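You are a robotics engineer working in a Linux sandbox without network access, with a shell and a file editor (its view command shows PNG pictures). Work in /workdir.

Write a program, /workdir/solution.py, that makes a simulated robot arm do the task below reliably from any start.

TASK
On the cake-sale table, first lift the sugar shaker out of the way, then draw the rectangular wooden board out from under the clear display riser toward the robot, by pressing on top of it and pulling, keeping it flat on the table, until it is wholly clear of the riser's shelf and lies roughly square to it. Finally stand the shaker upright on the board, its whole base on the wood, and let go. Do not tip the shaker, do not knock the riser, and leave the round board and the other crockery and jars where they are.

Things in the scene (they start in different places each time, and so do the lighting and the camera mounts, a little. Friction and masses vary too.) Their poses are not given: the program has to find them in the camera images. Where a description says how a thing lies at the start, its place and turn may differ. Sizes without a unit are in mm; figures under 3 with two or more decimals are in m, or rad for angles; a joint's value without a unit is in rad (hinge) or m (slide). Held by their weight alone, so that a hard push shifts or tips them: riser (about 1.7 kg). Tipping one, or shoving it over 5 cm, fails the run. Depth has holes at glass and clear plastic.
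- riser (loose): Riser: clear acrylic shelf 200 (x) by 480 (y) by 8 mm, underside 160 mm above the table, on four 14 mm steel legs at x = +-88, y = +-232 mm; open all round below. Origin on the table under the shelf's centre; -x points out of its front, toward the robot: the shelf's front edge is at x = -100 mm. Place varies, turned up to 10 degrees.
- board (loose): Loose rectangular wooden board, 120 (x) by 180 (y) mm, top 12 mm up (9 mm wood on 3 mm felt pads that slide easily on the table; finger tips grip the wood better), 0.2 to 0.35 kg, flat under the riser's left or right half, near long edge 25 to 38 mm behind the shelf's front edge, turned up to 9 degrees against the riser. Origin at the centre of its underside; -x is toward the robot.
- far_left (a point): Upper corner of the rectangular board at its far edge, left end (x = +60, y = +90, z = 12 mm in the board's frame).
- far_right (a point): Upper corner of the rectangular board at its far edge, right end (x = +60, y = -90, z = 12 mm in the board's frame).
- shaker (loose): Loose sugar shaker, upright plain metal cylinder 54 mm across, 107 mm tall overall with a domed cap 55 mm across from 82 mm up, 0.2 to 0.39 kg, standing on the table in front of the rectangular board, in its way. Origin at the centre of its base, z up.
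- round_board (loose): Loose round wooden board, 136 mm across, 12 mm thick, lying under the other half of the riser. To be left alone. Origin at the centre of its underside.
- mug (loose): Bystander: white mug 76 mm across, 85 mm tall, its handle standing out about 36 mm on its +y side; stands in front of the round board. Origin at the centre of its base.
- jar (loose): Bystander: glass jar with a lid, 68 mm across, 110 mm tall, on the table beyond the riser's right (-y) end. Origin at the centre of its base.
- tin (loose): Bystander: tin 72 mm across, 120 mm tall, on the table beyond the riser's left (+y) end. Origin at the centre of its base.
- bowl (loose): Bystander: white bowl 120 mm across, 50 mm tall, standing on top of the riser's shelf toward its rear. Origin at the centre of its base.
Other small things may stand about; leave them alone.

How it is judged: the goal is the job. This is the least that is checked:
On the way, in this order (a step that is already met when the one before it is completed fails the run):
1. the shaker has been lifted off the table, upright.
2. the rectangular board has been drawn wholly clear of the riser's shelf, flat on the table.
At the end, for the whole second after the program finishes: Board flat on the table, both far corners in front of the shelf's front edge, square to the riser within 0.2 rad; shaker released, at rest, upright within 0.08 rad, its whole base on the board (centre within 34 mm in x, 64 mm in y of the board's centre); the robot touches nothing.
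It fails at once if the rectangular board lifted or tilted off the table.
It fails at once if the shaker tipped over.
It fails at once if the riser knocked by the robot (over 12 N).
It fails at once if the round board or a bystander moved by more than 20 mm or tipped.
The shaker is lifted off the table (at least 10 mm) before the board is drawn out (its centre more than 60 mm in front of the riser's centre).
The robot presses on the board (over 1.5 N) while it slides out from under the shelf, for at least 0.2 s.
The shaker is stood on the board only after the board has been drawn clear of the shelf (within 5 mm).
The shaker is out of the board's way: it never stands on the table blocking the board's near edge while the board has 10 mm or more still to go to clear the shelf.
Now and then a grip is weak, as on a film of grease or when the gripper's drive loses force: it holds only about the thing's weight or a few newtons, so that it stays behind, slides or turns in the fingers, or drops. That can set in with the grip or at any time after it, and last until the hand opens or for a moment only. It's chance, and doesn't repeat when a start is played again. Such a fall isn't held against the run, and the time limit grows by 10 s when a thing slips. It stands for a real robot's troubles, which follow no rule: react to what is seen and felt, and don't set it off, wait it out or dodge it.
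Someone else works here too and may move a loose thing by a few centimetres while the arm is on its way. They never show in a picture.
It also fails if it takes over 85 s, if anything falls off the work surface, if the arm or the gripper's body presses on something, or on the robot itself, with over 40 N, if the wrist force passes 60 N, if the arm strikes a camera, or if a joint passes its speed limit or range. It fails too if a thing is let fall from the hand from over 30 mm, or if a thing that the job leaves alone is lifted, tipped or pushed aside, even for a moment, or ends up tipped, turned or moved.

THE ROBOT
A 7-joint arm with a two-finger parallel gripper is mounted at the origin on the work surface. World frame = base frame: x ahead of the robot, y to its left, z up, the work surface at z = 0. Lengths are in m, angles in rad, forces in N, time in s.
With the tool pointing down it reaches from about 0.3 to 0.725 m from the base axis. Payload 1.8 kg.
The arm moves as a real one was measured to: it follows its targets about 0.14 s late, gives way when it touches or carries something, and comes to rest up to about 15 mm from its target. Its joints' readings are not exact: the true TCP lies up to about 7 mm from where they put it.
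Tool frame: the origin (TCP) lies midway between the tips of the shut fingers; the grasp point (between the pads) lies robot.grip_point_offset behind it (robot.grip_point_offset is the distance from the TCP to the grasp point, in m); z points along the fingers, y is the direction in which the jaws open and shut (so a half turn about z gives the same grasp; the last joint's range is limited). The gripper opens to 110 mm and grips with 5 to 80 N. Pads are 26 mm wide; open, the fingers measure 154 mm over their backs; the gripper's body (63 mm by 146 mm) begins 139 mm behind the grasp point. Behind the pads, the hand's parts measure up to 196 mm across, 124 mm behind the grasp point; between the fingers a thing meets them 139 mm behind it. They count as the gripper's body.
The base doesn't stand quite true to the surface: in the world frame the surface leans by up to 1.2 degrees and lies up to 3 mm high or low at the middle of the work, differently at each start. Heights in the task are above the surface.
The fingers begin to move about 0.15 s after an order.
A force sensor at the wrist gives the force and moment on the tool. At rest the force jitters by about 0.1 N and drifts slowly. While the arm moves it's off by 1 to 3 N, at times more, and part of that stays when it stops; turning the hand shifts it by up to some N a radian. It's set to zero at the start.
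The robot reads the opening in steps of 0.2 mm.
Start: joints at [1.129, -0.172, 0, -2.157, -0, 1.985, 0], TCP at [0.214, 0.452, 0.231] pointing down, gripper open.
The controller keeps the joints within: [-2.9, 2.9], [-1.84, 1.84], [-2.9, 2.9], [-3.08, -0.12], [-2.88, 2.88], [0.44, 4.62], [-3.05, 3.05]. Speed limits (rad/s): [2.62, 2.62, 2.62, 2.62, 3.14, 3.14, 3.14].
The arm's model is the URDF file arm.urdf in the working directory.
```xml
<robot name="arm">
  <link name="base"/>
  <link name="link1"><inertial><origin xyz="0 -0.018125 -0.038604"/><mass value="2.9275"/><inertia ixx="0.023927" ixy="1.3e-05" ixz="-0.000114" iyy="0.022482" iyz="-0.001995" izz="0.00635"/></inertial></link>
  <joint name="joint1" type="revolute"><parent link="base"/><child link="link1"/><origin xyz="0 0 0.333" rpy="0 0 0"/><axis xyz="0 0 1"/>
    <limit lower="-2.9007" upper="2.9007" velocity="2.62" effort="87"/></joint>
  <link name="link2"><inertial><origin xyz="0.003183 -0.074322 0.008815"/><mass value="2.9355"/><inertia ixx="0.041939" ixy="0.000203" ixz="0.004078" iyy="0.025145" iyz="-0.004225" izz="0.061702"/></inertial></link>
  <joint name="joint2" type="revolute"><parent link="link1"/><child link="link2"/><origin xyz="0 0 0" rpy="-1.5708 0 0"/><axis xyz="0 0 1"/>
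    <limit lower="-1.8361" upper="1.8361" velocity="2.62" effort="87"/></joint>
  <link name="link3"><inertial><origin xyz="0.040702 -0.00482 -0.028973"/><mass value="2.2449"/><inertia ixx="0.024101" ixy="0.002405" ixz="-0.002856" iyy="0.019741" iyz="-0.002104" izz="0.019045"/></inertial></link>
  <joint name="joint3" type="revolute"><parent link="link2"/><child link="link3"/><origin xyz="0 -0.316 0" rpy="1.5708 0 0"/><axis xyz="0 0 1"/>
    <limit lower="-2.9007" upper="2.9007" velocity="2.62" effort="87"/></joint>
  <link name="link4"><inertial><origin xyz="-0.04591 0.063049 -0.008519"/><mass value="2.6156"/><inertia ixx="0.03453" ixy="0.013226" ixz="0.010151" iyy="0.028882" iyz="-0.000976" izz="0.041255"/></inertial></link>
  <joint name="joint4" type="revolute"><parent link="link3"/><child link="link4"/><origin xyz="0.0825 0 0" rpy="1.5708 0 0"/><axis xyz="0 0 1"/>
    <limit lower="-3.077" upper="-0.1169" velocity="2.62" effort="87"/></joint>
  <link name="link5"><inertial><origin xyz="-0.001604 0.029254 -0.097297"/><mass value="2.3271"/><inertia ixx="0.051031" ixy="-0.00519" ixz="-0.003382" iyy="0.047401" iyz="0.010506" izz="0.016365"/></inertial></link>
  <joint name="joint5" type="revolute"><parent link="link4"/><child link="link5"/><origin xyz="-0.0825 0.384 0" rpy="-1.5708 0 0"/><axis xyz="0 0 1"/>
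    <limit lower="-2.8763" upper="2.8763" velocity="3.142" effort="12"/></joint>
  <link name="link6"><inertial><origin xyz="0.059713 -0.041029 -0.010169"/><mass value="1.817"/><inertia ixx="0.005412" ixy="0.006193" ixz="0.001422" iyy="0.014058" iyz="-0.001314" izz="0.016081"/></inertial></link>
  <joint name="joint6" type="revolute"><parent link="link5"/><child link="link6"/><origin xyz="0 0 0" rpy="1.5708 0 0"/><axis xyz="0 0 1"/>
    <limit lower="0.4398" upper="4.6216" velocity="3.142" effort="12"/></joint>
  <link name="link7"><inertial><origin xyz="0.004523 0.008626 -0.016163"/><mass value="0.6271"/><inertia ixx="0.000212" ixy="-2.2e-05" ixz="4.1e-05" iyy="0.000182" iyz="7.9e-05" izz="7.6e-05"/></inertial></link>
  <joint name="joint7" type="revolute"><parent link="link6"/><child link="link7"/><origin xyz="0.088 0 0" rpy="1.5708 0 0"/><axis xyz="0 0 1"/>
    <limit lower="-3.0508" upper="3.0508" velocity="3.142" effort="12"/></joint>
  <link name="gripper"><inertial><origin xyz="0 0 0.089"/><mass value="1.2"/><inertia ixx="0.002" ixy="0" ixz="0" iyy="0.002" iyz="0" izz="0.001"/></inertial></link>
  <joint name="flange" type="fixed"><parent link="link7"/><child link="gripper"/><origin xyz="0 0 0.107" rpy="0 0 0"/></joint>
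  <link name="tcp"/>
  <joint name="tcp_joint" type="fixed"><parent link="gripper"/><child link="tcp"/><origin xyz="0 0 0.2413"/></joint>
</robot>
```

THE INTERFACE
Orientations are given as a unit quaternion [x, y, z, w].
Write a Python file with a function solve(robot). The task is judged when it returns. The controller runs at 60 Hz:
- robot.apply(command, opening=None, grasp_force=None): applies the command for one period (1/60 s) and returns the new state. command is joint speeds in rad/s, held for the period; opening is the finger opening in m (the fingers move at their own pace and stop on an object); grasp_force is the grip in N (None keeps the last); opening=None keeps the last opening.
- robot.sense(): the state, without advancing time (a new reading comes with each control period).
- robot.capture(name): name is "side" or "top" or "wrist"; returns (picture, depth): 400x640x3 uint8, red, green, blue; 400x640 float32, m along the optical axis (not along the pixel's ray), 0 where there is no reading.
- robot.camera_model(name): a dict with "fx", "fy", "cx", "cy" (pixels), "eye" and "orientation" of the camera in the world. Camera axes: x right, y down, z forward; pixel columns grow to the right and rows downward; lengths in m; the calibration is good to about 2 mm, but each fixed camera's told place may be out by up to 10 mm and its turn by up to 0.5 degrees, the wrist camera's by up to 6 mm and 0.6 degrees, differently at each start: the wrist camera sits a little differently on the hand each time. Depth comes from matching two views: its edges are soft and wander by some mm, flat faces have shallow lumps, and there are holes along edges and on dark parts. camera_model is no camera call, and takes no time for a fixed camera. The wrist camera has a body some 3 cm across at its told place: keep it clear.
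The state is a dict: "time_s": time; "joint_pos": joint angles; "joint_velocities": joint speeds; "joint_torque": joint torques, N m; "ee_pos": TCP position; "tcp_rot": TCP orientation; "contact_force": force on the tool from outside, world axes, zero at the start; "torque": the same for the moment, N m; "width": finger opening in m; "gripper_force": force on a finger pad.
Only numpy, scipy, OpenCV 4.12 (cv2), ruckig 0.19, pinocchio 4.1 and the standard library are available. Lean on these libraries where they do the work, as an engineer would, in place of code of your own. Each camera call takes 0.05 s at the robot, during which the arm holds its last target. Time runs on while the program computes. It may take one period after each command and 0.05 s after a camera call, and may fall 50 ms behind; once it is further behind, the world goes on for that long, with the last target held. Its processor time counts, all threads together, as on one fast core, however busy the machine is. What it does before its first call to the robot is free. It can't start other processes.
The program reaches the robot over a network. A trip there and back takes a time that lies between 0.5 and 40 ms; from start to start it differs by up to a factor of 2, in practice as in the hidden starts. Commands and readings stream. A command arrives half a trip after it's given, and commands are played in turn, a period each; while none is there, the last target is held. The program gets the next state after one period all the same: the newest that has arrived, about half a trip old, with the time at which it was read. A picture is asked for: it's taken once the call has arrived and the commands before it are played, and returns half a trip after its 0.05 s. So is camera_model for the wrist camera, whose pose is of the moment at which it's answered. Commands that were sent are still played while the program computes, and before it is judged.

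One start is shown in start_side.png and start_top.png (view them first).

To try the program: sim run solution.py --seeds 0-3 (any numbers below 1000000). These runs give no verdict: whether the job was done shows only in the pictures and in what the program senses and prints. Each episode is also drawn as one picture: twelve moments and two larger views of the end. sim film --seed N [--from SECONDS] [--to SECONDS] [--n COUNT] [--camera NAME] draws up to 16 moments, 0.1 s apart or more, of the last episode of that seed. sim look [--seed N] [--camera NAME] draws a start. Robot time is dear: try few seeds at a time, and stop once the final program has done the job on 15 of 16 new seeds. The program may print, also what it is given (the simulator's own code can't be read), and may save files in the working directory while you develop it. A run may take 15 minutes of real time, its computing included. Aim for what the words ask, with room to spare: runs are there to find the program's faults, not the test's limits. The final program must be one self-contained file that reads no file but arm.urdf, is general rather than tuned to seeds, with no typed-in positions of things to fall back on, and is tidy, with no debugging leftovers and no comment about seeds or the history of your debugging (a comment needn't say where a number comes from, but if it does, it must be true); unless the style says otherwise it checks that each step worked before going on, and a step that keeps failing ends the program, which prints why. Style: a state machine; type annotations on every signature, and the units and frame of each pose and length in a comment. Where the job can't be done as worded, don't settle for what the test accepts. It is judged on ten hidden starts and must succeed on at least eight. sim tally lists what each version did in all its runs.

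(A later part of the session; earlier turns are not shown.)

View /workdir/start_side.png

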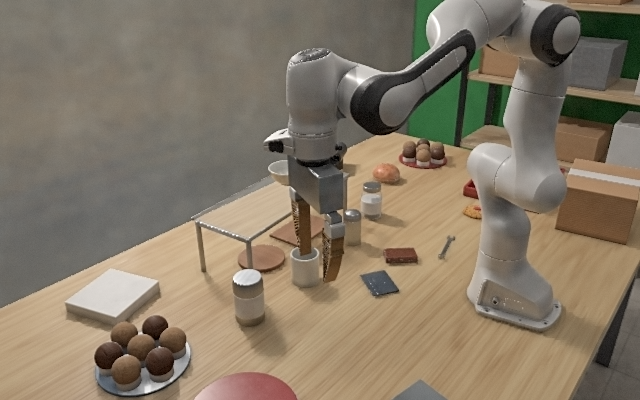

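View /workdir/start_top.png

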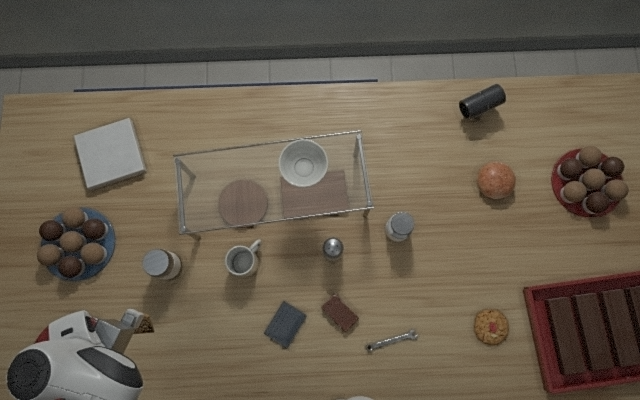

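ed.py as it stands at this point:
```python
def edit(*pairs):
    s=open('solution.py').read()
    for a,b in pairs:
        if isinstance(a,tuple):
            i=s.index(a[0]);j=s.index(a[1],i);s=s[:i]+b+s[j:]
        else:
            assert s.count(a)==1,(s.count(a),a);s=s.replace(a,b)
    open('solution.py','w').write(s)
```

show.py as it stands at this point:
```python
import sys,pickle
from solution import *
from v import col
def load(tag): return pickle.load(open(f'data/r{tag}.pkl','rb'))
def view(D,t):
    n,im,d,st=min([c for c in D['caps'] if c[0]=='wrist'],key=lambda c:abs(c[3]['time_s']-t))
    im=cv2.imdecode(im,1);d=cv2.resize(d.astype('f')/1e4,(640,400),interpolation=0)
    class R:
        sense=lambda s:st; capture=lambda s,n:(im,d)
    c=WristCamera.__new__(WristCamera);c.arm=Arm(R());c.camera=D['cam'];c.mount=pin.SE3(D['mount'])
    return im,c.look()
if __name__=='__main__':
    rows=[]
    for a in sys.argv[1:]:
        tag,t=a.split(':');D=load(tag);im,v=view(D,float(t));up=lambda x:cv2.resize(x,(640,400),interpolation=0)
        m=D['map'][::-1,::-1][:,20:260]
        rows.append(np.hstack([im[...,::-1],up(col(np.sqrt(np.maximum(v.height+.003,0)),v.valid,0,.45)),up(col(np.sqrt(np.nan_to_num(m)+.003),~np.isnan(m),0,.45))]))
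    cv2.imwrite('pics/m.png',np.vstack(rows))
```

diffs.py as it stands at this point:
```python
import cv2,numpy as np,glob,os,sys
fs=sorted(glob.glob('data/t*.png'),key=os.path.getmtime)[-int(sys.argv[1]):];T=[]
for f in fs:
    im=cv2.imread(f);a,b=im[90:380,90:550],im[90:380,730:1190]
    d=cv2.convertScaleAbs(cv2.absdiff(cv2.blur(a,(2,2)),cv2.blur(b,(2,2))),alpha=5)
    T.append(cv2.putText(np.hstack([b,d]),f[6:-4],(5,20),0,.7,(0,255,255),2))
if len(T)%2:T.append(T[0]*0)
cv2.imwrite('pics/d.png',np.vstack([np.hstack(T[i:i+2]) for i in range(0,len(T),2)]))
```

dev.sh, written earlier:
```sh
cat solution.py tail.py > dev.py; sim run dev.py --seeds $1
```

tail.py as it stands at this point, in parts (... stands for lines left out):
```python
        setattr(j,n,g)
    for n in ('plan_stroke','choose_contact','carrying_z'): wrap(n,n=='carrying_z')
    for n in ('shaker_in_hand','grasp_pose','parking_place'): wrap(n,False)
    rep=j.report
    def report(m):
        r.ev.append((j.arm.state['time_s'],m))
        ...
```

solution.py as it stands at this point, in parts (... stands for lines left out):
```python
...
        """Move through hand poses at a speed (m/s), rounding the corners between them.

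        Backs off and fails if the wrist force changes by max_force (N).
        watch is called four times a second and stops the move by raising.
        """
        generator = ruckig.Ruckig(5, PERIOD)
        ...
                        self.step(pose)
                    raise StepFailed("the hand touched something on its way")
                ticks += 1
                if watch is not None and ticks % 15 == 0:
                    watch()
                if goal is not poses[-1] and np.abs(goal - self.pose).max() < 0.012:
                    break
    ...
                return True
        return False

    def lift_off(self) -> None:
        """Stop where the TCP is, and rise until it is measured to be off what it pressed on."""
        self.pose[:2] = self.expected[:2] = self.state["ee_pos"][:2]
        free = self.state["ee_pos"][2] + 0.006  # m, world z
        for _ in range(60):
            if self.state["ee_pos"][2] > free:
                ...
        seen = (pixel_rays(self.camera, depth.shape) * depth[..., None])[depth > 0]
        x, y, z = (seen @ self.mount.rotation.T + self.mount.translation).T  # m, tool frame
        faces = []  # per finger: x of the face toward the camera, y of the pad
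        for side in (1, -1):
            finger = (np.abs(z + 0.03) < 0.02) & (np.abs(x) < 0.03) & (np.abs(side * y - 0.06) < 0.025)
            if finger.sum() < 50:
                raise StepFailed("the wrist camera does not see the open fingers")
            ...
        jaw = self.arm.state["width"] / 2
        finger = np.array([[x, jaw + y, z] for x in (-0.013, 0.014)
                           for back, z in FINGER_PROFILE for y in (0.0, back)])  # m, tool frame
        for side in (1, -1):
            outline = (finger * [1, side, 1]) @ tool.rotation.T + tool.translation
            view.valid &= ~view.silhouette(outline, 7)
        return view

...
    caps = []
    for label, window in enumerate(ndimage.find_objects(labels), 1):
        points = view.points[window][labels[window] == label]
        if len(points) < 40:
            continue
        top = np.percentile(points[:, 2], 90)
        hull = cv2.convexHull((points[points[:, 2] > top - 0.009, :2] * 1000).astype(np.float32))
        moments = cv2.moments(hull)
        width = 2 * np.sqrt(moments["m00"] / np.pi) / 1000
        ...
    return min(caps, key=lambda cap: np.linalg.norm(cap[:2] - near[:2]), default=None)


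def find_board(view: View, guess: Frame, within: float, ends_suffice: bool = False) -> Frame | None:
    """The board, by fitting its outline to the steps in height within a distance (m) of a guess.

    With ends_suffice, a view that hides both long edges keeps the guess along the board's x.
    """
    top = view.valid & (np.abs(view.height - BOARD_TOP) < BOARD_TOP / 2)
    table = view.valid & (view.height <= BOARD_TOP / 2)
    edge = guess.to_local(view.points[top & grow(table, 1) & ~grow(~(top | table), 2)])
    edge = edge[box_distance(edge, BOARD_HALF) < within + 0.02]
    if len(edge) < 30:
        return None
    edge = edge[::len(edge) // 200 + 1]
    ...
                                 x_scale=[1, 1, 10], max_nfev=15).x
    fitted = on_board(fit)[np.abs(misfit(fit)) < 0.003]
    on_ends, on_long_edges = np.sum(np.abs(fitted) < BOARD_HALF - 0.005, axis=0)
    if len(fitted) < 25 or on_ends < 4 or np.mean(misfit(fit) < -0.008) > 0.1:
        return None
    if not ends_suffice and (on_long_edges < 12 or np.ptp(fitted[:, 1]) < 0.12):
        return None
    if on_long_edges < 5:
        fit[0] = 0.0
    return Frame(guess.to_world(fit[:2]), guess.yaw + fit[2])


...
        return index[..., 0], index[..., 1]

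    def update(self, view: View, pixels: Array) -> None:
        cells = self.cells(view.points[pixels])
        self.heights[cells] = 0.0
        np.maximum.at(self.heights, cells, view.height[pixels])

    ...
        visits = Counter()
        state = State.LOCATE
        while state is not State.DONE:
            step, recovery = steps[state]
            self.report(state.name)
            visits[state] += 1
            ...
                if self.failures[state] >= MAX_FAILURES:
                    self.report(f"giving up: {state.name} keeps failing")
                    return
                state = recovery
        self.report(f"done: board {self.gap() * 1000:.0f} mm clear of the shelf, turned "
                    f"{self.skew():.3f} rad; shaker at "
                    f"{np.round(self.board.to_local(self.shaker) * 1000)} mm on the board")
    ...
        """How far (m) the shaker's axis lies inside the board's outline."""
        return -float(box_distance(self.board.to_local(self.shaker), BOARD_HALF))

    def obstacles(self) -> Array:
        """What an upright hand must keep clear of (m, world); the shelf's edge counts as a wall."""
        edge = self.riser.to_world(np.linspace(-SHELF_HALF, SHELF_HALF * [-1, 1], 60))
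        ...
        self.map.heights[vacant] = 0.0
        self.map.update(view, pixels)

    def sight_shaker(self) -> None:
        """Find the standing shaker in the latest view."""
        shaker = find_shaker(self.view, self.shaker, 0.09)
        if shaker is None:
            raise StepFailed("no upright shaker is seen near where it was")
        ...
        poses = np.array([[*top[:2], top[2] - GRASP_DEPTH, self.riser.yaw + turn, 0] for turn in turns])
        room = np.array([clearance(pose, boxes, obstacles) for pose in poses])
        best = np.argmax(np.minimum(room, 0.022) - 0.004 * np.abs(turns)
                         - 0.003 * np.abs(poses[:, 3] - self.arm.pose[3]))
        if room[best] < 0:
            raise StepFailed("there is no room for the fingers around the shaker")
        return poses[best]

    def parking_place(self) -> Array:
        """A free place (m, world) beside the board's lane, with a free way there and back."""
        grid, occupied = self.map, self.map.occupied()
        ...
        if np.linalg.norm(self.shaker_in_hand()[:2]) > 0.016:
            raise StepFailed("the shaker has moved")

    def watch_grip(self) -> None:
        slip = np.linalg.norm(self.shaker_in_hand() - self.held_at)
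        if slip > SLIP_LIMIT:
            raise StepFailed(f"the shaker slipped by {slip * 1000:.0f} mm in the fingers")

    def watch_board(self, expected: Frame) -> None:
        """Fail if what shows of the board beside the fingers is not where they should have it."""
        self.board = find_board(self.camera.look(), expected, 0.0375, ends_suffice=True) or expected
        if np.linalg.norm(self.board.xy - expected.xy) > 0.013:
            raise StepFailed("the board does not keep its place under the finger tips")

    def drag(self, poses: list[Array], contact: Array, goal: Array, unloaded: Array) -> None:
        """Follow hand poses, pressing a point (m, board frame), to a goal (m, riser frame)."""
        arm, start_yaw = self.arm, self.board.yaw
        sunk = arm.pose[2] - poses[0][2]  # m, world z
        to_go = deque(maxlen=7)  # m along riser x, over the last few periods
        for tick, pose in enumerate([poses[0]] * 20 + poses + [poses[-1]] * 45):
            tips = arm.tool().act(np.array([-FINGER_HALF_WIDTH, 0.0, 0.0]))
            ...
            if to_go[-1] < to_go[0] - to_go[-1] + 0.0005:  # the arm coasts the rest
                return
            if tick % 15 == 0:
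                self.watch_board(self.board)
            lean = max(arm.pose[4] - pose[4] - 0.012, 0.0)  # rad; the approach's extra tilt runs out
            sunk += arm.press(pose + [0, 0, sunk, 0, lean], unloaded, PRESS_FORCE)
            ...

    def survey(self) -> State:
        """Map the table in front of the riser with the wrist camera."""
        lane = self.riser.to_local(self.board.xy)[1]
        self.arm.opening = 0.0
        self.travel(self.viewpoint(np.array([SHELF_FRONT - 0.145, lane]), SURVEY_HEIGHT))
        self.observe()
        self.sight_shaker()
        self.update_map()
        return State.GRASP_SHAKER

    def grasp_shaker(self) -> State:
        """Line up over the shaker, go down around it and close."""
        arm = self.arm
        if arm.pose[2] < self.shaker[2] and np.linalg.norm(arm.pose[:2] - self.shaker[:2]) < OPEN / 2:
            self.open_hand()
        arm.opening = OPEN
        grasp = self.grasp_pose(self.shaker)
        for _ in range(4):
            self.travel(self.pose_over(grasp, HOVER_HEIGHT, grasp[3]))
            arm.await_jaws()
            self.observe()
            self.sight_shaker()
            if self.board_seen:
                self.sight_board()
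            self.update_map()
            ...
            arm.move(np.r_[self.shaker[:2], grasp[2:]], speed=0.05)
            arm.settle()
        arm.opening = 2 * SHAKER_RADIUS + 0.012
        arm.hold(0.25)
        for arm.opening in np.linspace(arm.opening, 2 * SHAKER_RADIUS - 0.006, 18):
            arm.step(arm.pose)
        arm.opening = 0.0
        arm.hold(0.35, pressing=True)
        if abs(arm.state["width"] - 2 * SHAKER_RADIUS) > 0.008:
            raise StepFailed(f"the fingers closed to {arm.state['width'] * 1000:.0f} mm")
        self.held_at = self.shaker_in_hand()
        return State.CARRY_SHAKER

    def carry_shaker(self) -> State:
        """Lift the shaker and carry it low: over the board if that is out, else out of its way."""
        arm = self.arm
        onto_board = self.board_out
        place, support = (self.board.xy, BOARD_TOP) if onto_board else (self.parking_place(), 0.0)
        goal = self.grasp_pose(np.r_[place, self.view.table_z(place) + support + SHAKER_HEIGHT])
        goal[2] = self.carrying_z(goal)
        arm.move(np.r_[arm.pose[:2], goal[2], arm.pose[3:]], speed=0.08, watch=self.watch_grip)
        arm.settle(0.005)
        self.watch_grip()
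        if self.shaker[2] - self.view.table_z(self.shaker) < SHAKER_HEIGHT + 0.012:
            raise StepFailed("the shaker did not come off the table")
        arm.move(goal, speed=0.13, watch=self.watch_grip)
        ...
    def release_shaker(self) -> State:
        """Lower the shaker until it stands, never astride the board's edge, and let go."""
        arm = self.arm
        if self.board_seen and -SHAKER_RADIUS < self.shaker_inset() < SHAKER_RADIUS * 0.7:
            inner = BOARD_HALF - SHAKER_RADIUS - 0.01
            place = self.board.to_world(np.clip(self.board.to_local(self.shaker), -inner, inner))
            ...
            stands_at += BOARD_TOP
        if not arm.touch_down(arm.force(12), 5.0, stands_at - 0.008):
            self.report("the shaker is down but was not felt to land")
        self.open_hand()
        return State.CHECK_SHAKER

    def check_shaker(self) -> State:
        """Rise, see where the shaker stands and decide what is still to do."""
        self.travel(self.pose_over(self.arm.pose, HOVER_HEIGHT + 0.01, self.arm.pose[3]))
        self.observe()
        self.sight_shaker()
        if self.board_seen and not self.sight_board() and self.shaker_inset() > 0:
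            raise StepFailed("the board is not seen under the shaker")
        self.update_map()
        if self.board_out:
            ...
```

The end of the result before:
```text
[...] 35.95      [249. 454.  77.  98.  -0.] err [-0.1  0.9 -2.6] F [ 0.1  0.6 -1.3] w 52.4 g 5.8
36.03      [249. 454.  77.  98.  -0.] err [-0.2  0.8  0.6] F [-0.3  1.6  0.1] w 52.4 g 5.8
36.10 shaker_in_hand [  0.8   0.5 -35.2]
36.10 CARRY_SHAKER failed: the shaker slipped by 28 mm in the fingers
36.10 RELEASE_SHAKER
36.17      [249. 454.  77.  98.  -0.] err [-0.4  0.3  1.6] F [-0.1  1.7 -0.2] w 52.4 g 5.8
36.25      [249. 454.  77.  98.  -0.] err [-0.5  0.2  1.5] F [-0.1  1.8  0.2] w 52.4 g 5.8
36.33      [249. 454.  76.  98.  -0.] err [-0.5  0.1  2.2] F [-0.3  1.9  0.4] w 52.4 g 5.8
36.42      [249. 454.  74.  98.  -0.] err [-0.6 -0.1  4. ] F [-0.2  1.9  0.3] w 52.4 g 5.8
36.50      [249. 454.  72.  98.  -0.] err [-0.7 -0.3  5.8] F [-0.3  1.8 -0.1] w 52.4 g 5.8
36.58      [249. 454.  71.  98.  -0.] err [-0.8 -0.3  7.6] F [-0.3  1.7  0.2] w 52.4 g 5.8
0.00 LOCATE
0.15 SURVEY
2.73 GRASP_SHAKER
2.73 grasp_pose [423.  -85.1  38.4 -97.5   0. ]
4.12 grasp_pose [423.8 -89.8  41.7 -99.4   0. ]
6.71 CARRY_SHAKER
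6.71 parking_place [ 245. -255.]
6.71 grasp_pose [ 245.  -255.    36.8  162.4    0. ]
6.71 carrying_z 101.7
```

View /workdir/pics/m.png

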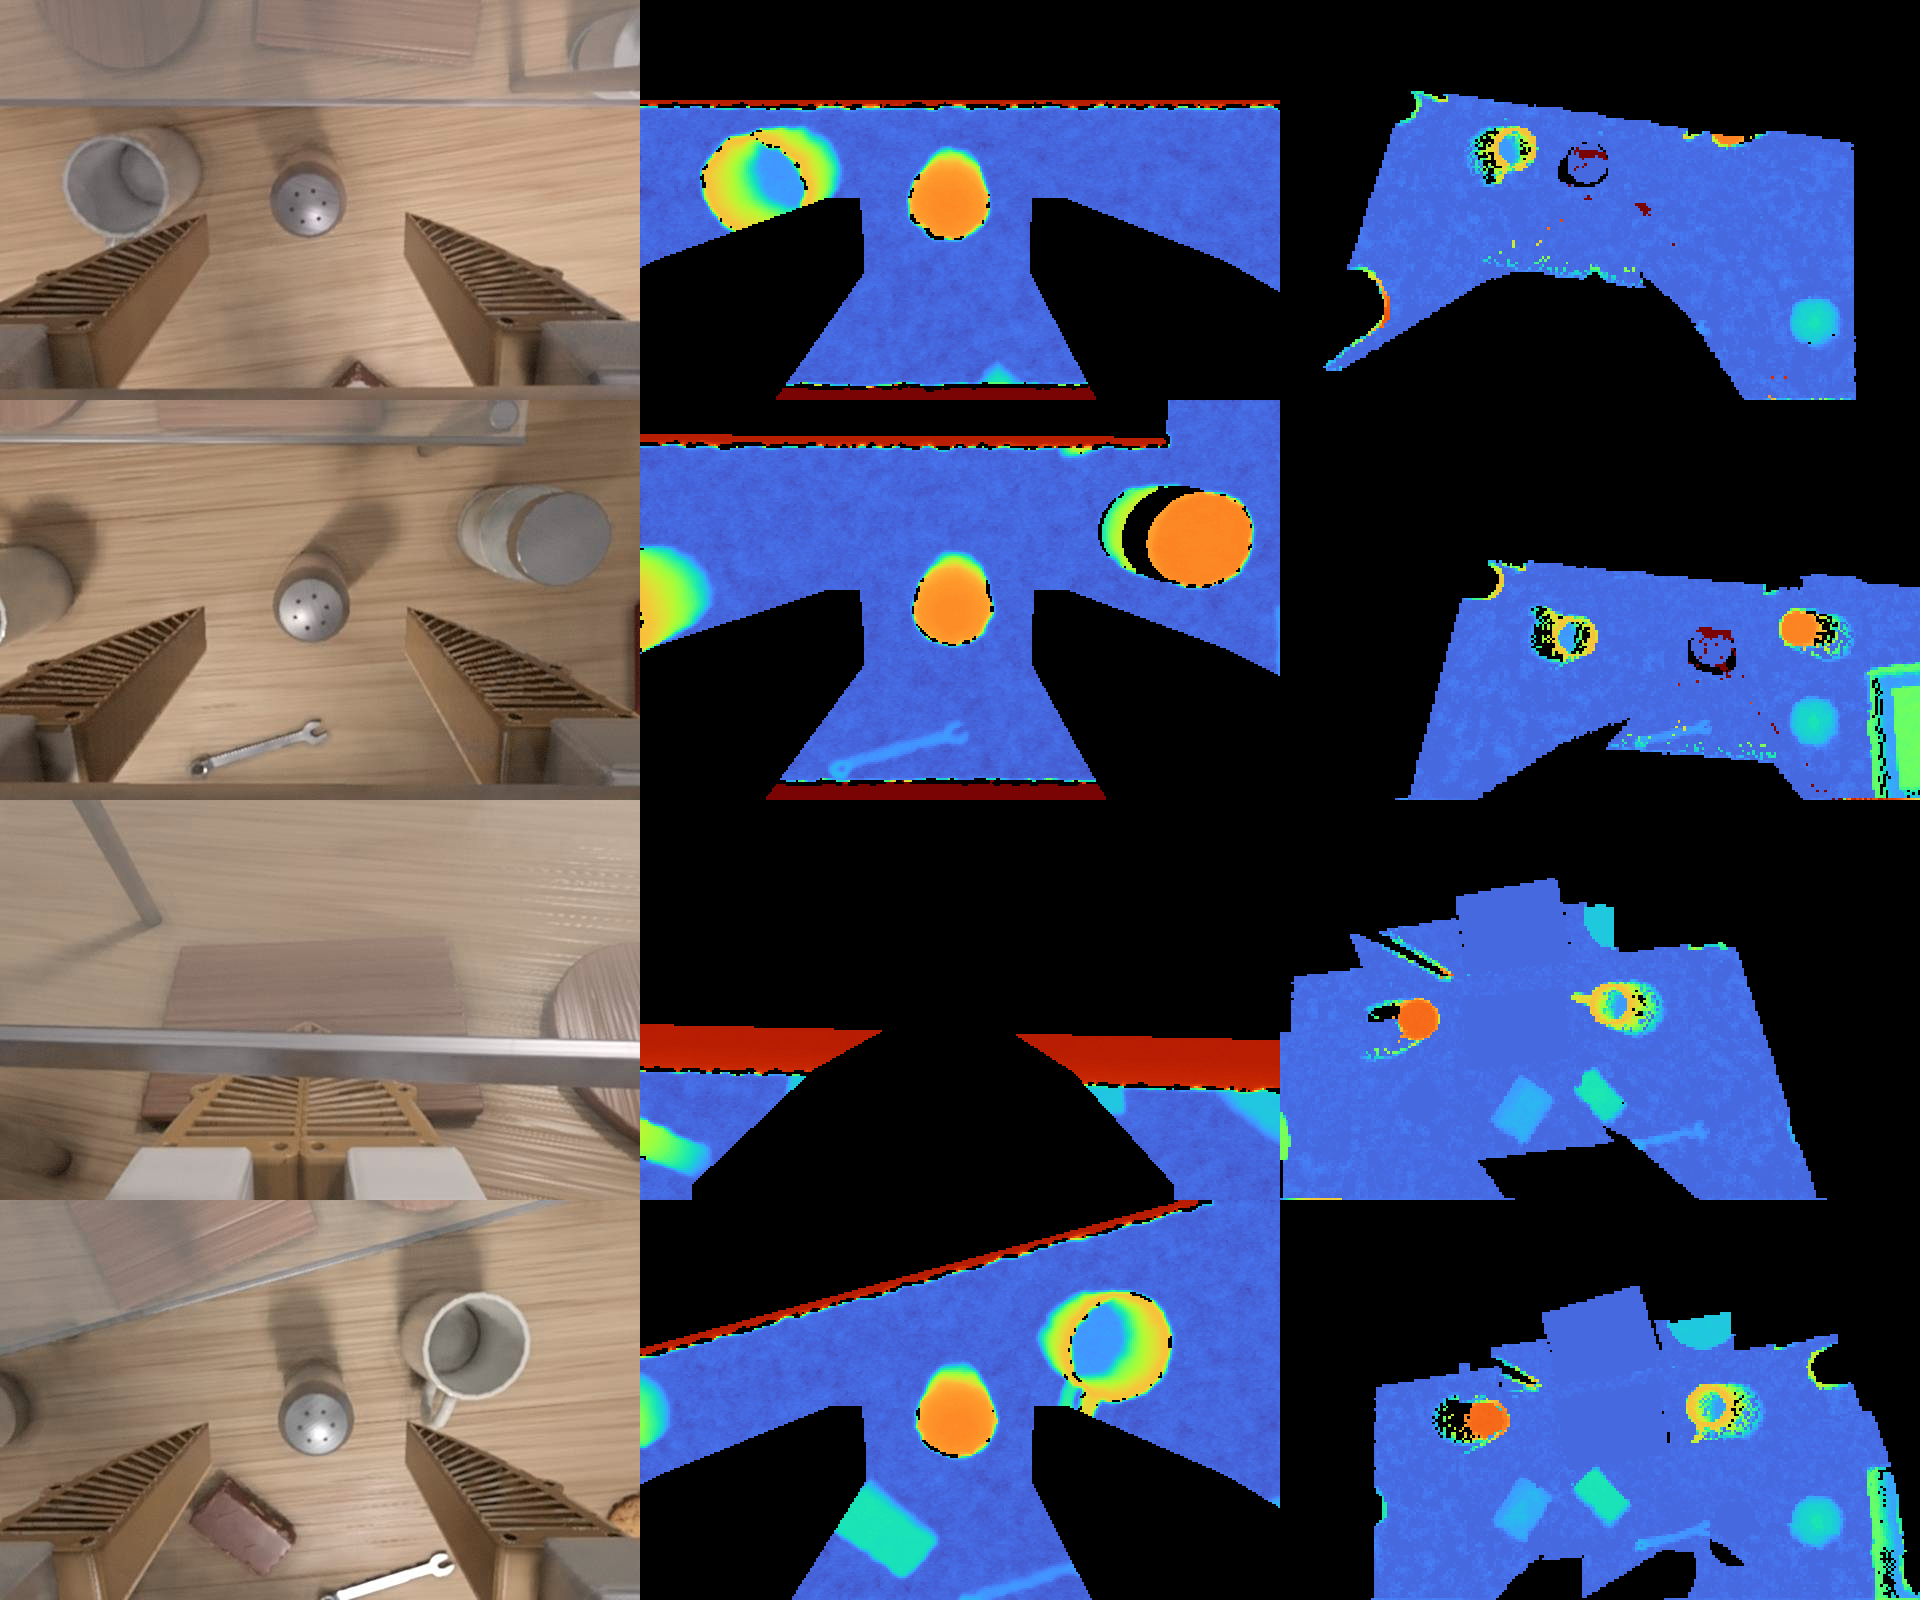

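```bash
cd /workdir; python3 - <<'E'
from ed import edit
edit(
(("def find_board(","    top = view.valid &"),'''def find_board(view: View, guess: Frame, within: float) -> Frame | None:
    """The board, by fitting its outline to the steps in height within a distance (m) of a guess."""
'''),
("    if len(edge) < 30:","    if len(edge) < 50:"),
(("    if len(fitted) < 25","    return Frame(guess.to_world"),'''    if on_ends < 4 or on_long_edges < 12 or np.ptp(fitted[:, 1]) < 0.12:
        return None
    if np.mean(misfit(fit) < -0.008) > 0.1:
        return None
'''),
('''        for side in (1, -1):
            outline =''','''        in_tool = (view.points - tool.translation) @ tool.rotation
        on_hand = np.all(np.abs(in_tool - [0, 0, -0.14]) < [0.04, jaw + 0.06, 0.04], axis=-1)
        view.valid &= ~grow(view.valid & on_hand, 6)
        view.valid[-6:] = False  # the gripper's body blurs the depth in the lowest rows
        for side in (1, -1):
            outline ='''),
("view.silhouette(outline, 7)","view.silhouette(outline, 8)"),
('''        cells = self.cells(view.points[pixels])
''','''        places = view.points[..., :2]
        pixels = pixels & np.all((places > self.ORIGIN) & (places < self.centres[-1, -1]), axis=-1)
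        cells = self.cells(places[pixels])
'''),
(("    def watch_board(","    def drag("),'''    def watch_board(self) -> None:
        """Fail if bare table shows where the finger tips should have the near part of the board."""
        view = self.camera.look()
        table = self.board.to_local(view.points[view.valid & (view.height < BOARD_TOP / 3)])
        if np.sum((box_distance(table, BOARD_HALF) < -0.009) & (table[:, 0] < 0.03)) > 12:
            raise StepFailed("the board does not keep its place under the finger tips")

'''),
("self.watch_board(self.board)","self.watch_board()"),
("deque(maxlen=7)","deque(maxlen=10)"),
('''    def lift_off(self) -> None:
        """Stop where the TCP is, and rise until it is measured to be off what it pressed on."""
        self.pose[:2] = self.expected[:2] = self.state["ee_pos"][:2]
''','''    def halt(self) -> None:
        """Give up the part of a level move that the lagging arm has not yet made."""
        self.pose[:2] = self.expected[:2] = self.state["ee_pos"][:2]

    def grip_is_weak(self) -> bool:
        return self.opening == 0.0 and self.state["gripper_force"] < GRIP_FORCE / 2

    def lift_off(self) -> None:
        """Stop, and rise until the TCP is measured to be off what it pressed on."""
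        self.halt()
'''),
("ticks % 15 == 0:\n                    watch()","ticks % (4 if self.grip_is_weak() else 12) == 0:\n                    watch()"),
("watch is called four times a second and stops the move by raising.","watch is called regularly, more often if the grip feels weak, and stops the move by raising."),
(("    def watch_grip(","    def watch_board("),'''    def watch_grip(self) -> None:
        try:
            slip = np.linalg.norm(self.shaker_in_hand() - self.held_at)
            if slip > SLIP_LIMIT:
                raise StepFailed(f"the shaker slipped by {slip * 1000:.0f} mm in the fingers")
        except StepFailed:
            self.arm.halt()
            raise

'''),
('''        self.held_at = self.shaker_in_hand()
''','''        if arm.grip_is_weak():
            raise StepFailed(f"the fingers grip with only {arm.state['gripper_force']:.0f} N")
        self.held_at = self.shaker_in_hand()
'''),
(("        if self.board_seen and -SHAKER_RADIUS <","        self.open_hand()\n        return State.CHECK_SHAKER"),'''        arm.hold(0.25)
        if arm.state["width"] < SHAKER_RADIUS:
            self.report("the shaker has left the fingers")
            return State.CHECK_SHAKER
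        self.observe()
        seen = find_shaker(self.view, arm.pose, 0.06)
        if seen is not None:
            self.shaker = seen
        base = self.shaker[2] - self.view.table_z(self.shaker) - SHAKER_HEIGHT  # height, m
        over_board = self.board_seen and self.shaker_inset() > -SHAKER_RADIUS and base > BOARD_TOP / 2
        support = BOARD_TOP if over_board else 0.0  # height, m
        if over_board and self.shaker_inset() < 0.7 * SHAKER_RADIUS:
            inner = BOARD_HALF - SHAKER_RADIUS
            place = self.board.to_world(np.clip(self.board.to_local(self.shaker), -inner, inner))
            arm.move(arm.pose + np.r_[place - self.shaker[:2], 0, 0, 0], speed=0.05)
            arm.settle()
        if seen is None or base > support + 0.002:
            lowest = self.view.table_z(arm.pose) + support + SHAKER_HEIGHT - GRASP_DEPTH - 0.008
            if not arm.touch_down(arm.force(12), 5.0, lowest):
                self.report("the shaker is down but was not felt to land")
'''),
('''self.arm.pose[3]))
        self.observe()
        self.sight_shaker()
        if self.board_seen and not''','''self.arm.pose[3]))
        self.arm.opening = OPEN
        self.arm.await_jaws()
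        self.observe()
        self.sight_shaker()
        if self.board_seen and not'''),
(("        steps = {","        visits = "),'''        steps = {  # state: (its step, the states that follow its failures, in turn)
            State.LOCATE: (self.locate, [State.LOCATE]),
            State.SURVEY: (self.survey, [State.SURVEY]),
            State.GRASP_SHAKER: (self.grasp_shaker, [State.GRASP_SHAKER, State.SURVEY]),
            State.CARRY_SHAKER: (self.carry_shaker, [State.RELEASE_SHAKER]),
            State.RELEASE_SHAKER: (self.release_shaker, [State.RELEASE_SHAKER]),
            State.CHECK_SHAKER: (self.check_shaker, [State.CHECK_SHAKER, State.SURVEY]),
            State.CHECK_BOARD: (self.check_board, [State.CHECK_BOARD]),
            State.PULL_BOARD: (self.pull_board, [State.CHECK_BOARD]),
        }
'''),
("step, recovery = steps","step, recoveries = steps"),
("state = recovery\n","state = recoveries[(self.failures[state] - 1) % len(recoveries)]\n"),
('''        lane = self.riser.to_local(self.board.xy)[1]
        self.arm.opening = 0.0
''','''        if self.around_shaker():
            self.open_hand()
            self.travel(self.pose_over(self.arm.pose, HOVER_HEIGHT, self.arm.pose[3]))
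        lane = self.riser.to_local(self.board.xy)[1]
        self.arm.opening = 0.0
'''),
('''        self.sight_shaker()
        self.update_map()
        return State.GRASP''','''        self.sight_shaker(0.15)
        self.update_map()
        return State.GRASP'''),
('''    def sight_shaker(self) -> None:
        """Find the standing shaker in the latest view."""
        shaker = find_shaker(self.view, self.shaker, 0.09)''','''    def sight_shaker(self, within: float = 0.09) -> None:
        """Find the standing shaker in the latest view, within a distance (m) of where it was."""
        shaker = find_shaker(self.view, self.shaker, within)'''),
("        if arm.pose[2] < self.shaker[2] and np.linalg.norm(arm.pose[:2] - self.shaker[:2]) < OPEN / 2:","        if self.around_shaker():"),
("    def obstacles(self) -> Array:",'''    def around_shaker(self) -> bool:
        """Whether the fingers are down beside the shaker."""
        offset = self.arm.pose[:3] - self.shaker
        return bool(offset[2] < 0 and np.linalg.norm(offset[:2]) < OPEN)

    def obstacles(self) -> Array:'''),
('''        if len(points) < 40:
            continue
        top = np.percentile(points[:, 2], 90)
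''','''        if len(points) < 40:
            continue
        top = np.percentile(points[:, 2], 90)
'''),
)
s=open('tail.py').read()
s=s.replace("    rep=j.report","""    ss=j.sight_shaker
    def sight(*a):
        o=j.shaker.copy(); ss(*a); d=(j.shaker-o)[:2]*1e3
        if np.linalg.norm(d)>(25 if j.arm.state['time_s']<3.5 else 9): print('         shaker jumped',d.round(),'at %.1f'%j.arm.state['time_s'])
    j.sight_shaker=sight
    rep=j.report""")
s=s.replace("        j.run()\n","""        j.run()
        e=j.riser.to_world(np.linspace(-SHELF_HALF,SHELF_HALF*[-1,1],100)); z=j.view.table_z(e); E=np.r_[np.c_[e,z+.16],np.c_[e,z+.168]]; O=j.map.obstacles(j.view); best=[(1,0),(1,0)]
        for st,_,_ in r.log[::8]:
            R=Rotation.from_quat(st['tcp_rot']).as_matrix()
            for k,P in enumerate((E,O)):
                L=(P-st['ee_pos'])@R; best[k]=min(best[k],(min(box_distance(L-(l+h)/2,(h-l)/2).min() for l,h in hand_boxes(st['width'])),st['time_s']))
        print('         clearance shelf %.0f@%.1f things %.0f@%.1f board %.0f q4 %.2f'%(best[0][0]*1e3,best[0][1],best[1][0]*1e3,best[1][1],box_distance(j.board.to_local(O),BOARD_HALF).min()*1e3,min(l[0]['joint_pos'][3] for l in r.log)))
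""")
open('tail.py','w').write(s)
E
python3 - <<'E'
from show import *
import glob
for f in glob.glob('data/r*.pkl'):
    D=load(f[6:-4]);o=[]
    for c in [c for c in D['caps'] if c[0]=='wrist'][1:3]:
        im,v=view(D,c[3]['time_s']);o.append(int((v.valid&(v.height>.2)).sum()))
    print(f,o,(D['mount'][:3,3]*1e3).round(1))
E
sed -i 's/--seeds $1/--seeds $1 | grep -v -e drawn -e printed: | sed "s,peaks.*limit):,,"/' dev.sh; sh dev.sh 4-7,9,33; python3 diffs.py 6
```

View /workdir/pics/d.png

```text
data/r30955.pkl [0, 0] [  79.2    6.2 -221.3]
data/r28660.pkl [0, 0] [  79.4    6.  -221.3]
data/r33072.pkl [0, 0] [  69.3    7.1 -221.3]
data/r29997.pkl [0, 0] [  78.    11.3 -221.3]
data/r29510.pkl [0, 0] [  74.1    7.3 -221.3]
data/r27611.pkl [0, 0] [  75.4    6.9 -221.3]
data/r32037.pkl [0, 0] [  76.7    8.9 -221.3]
data/r29438.pkl [0, 0] [  75.4    7.  -221.3]
data/r29958.pkl [0, 0] [  78.7    5.8 -221.3]
data/r29632.pkl [0, 91] [  77.6    5.8 -221.3]
seed 4: ran (48.19 s, 0.6 s of it while the program computed)
   {'wrist_N': 12.69, 'joint_speed': 0.61}
    tag 29510
             carrying_z 66.9
             board (array([ -2., -99.]), -0.095)
             board (array([-99., -97.]), 0.028)
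             board (array([-188.,  -97.]), 0.017)
             carrying_z 74.9
     44.1 s  done: board 28 mm clear of the shelf, turned 0.012 rad; shaker at [3. 3.] mm on the board
             clearance shelf 11@20.2 things 13@6.6 board 45 q4 -2.76
seed 5: ran (19.43 s, 0.43 s of it while the program computed)
   {'wrist_N': 4.89, 'joint_speed': 0.53}
    tag 28919
             carrying_z 67.8
             board (array([-11., 107.]), -0.13)
     16.6 s  PULL_BOARD failed: something lies in the board's way
             board (array([-11., 107.]), -0.133)
     17.1 s  PULL_BOARD failed: something lies in the board's way
             board (array([-11., 106.]), -0.131)
     17.5 s  PULL_BOARD failed: something lies in the board's way
             board (array([-11., 107.]), -0.133)
     17.9 s  PULL_BOARD failed: something lies in the board's way
     17.9 s  giving up: PULL_BOARD keeps failing
             clearance shelf 37@7.5 things 38@17.0 board -59 q4 -2.91
seed 6: ran (48.71 s, 0.67 s of it while the program computed)
   {'wrist_N': 13.08, 'joint_speed': 0.59}
    tag 33409
      0.0 s  LOCATE failed: 0 things like the shaker stand in front of the riser
             carrying_z 76.1
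             board (array([ -2., 107.]), -0.051)
             board (array([-103.,  104.]), 0.023)
             board (array([-192.,  102.]), 0.023)
             carrying_z 81.3
     44.7 s  done: board 29 mm clear of the shelf, turned 0.031 rad; shaker at [2. 4.] mm on the board
             clearance shelf 14@20.0 things 42@6.7 board 55 q4 -2.87
seed 7: ran (48.0 s, 0.68 s of it while the program computed)
   {'wrist_N': 12.79, 'joint_speed': 0.67}
    tag 25941
             carrying_z 70.4
             board (array([ -0., -98.]), 0.094)
             board (array([-106.,  -96.]), -0.038)
             board (array([-192.,  -92.]), -0.007)
             carrying_z 74.8
     43.7 s  done: board 32 mm clear of the shelf, turned -0.000 rad; shaker at [ 2. -4.] mm on the board
             clearance shelf 10@19.4 things 33@35.7 board 20 q4 -3.01
seed 9: ran (48.5 s, 0.71 s of it while the program computed)
   {'wrist_N': 13.02, 'joint_speed': 0.53}
    tag 31063
             carrying_z 72.3
             board (array([ -4., 107.]), 0.127)
             board (array([-100.,   75.]), 0.064)
             board (array([-191.,   73.]), -0.033)
             carrying_z 75.1
     44.5 s  done: board 29 mm clear of the shelf, turned -0.034 rad; shaker at [-3.  2.] mm on the board
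             clearance shelf 13@18.4 things 24@12.6 board 38 q4 -2.96
seed 33: ran (72.96 s, 1.02 s of it while the program computed)
   {'wrist_N': 18.42, 'joint_speed': 0.73}
    tag 33072
             carrying_z 74.7
     13.3 s  CARRY_SHAKER failed: the hand touched something on its way
     16.4 s  the shaker is down but was not felt to land
             board (array([ -13., -107.]), 0.015)
     21.7 s  PULL_BOARD failed: something lies in the board's way
             board (array([ -10., -107.]), 0.015)
             board (array([-102.,  -97.]), -0.037)
             board (array([-191.,  -91.]), -0.003)
             board None
             carrying_z 74.6
     47.4 s  CARRY_SHAKER failed: the hand touched something on its way
     50.5 s  the shaker is down but was not felt to land
             shaker jumped [29.  7.] at 52.9
             carrying_z 147.9
     68.2 s  done: board 30 mm clear of the shelf, turned -0.007 rad; shaker at [-2.  3.] mm on the board
             clearance shelf 15@24.5 things 35@6.4 board 60 q4 -3.05
6 run
```

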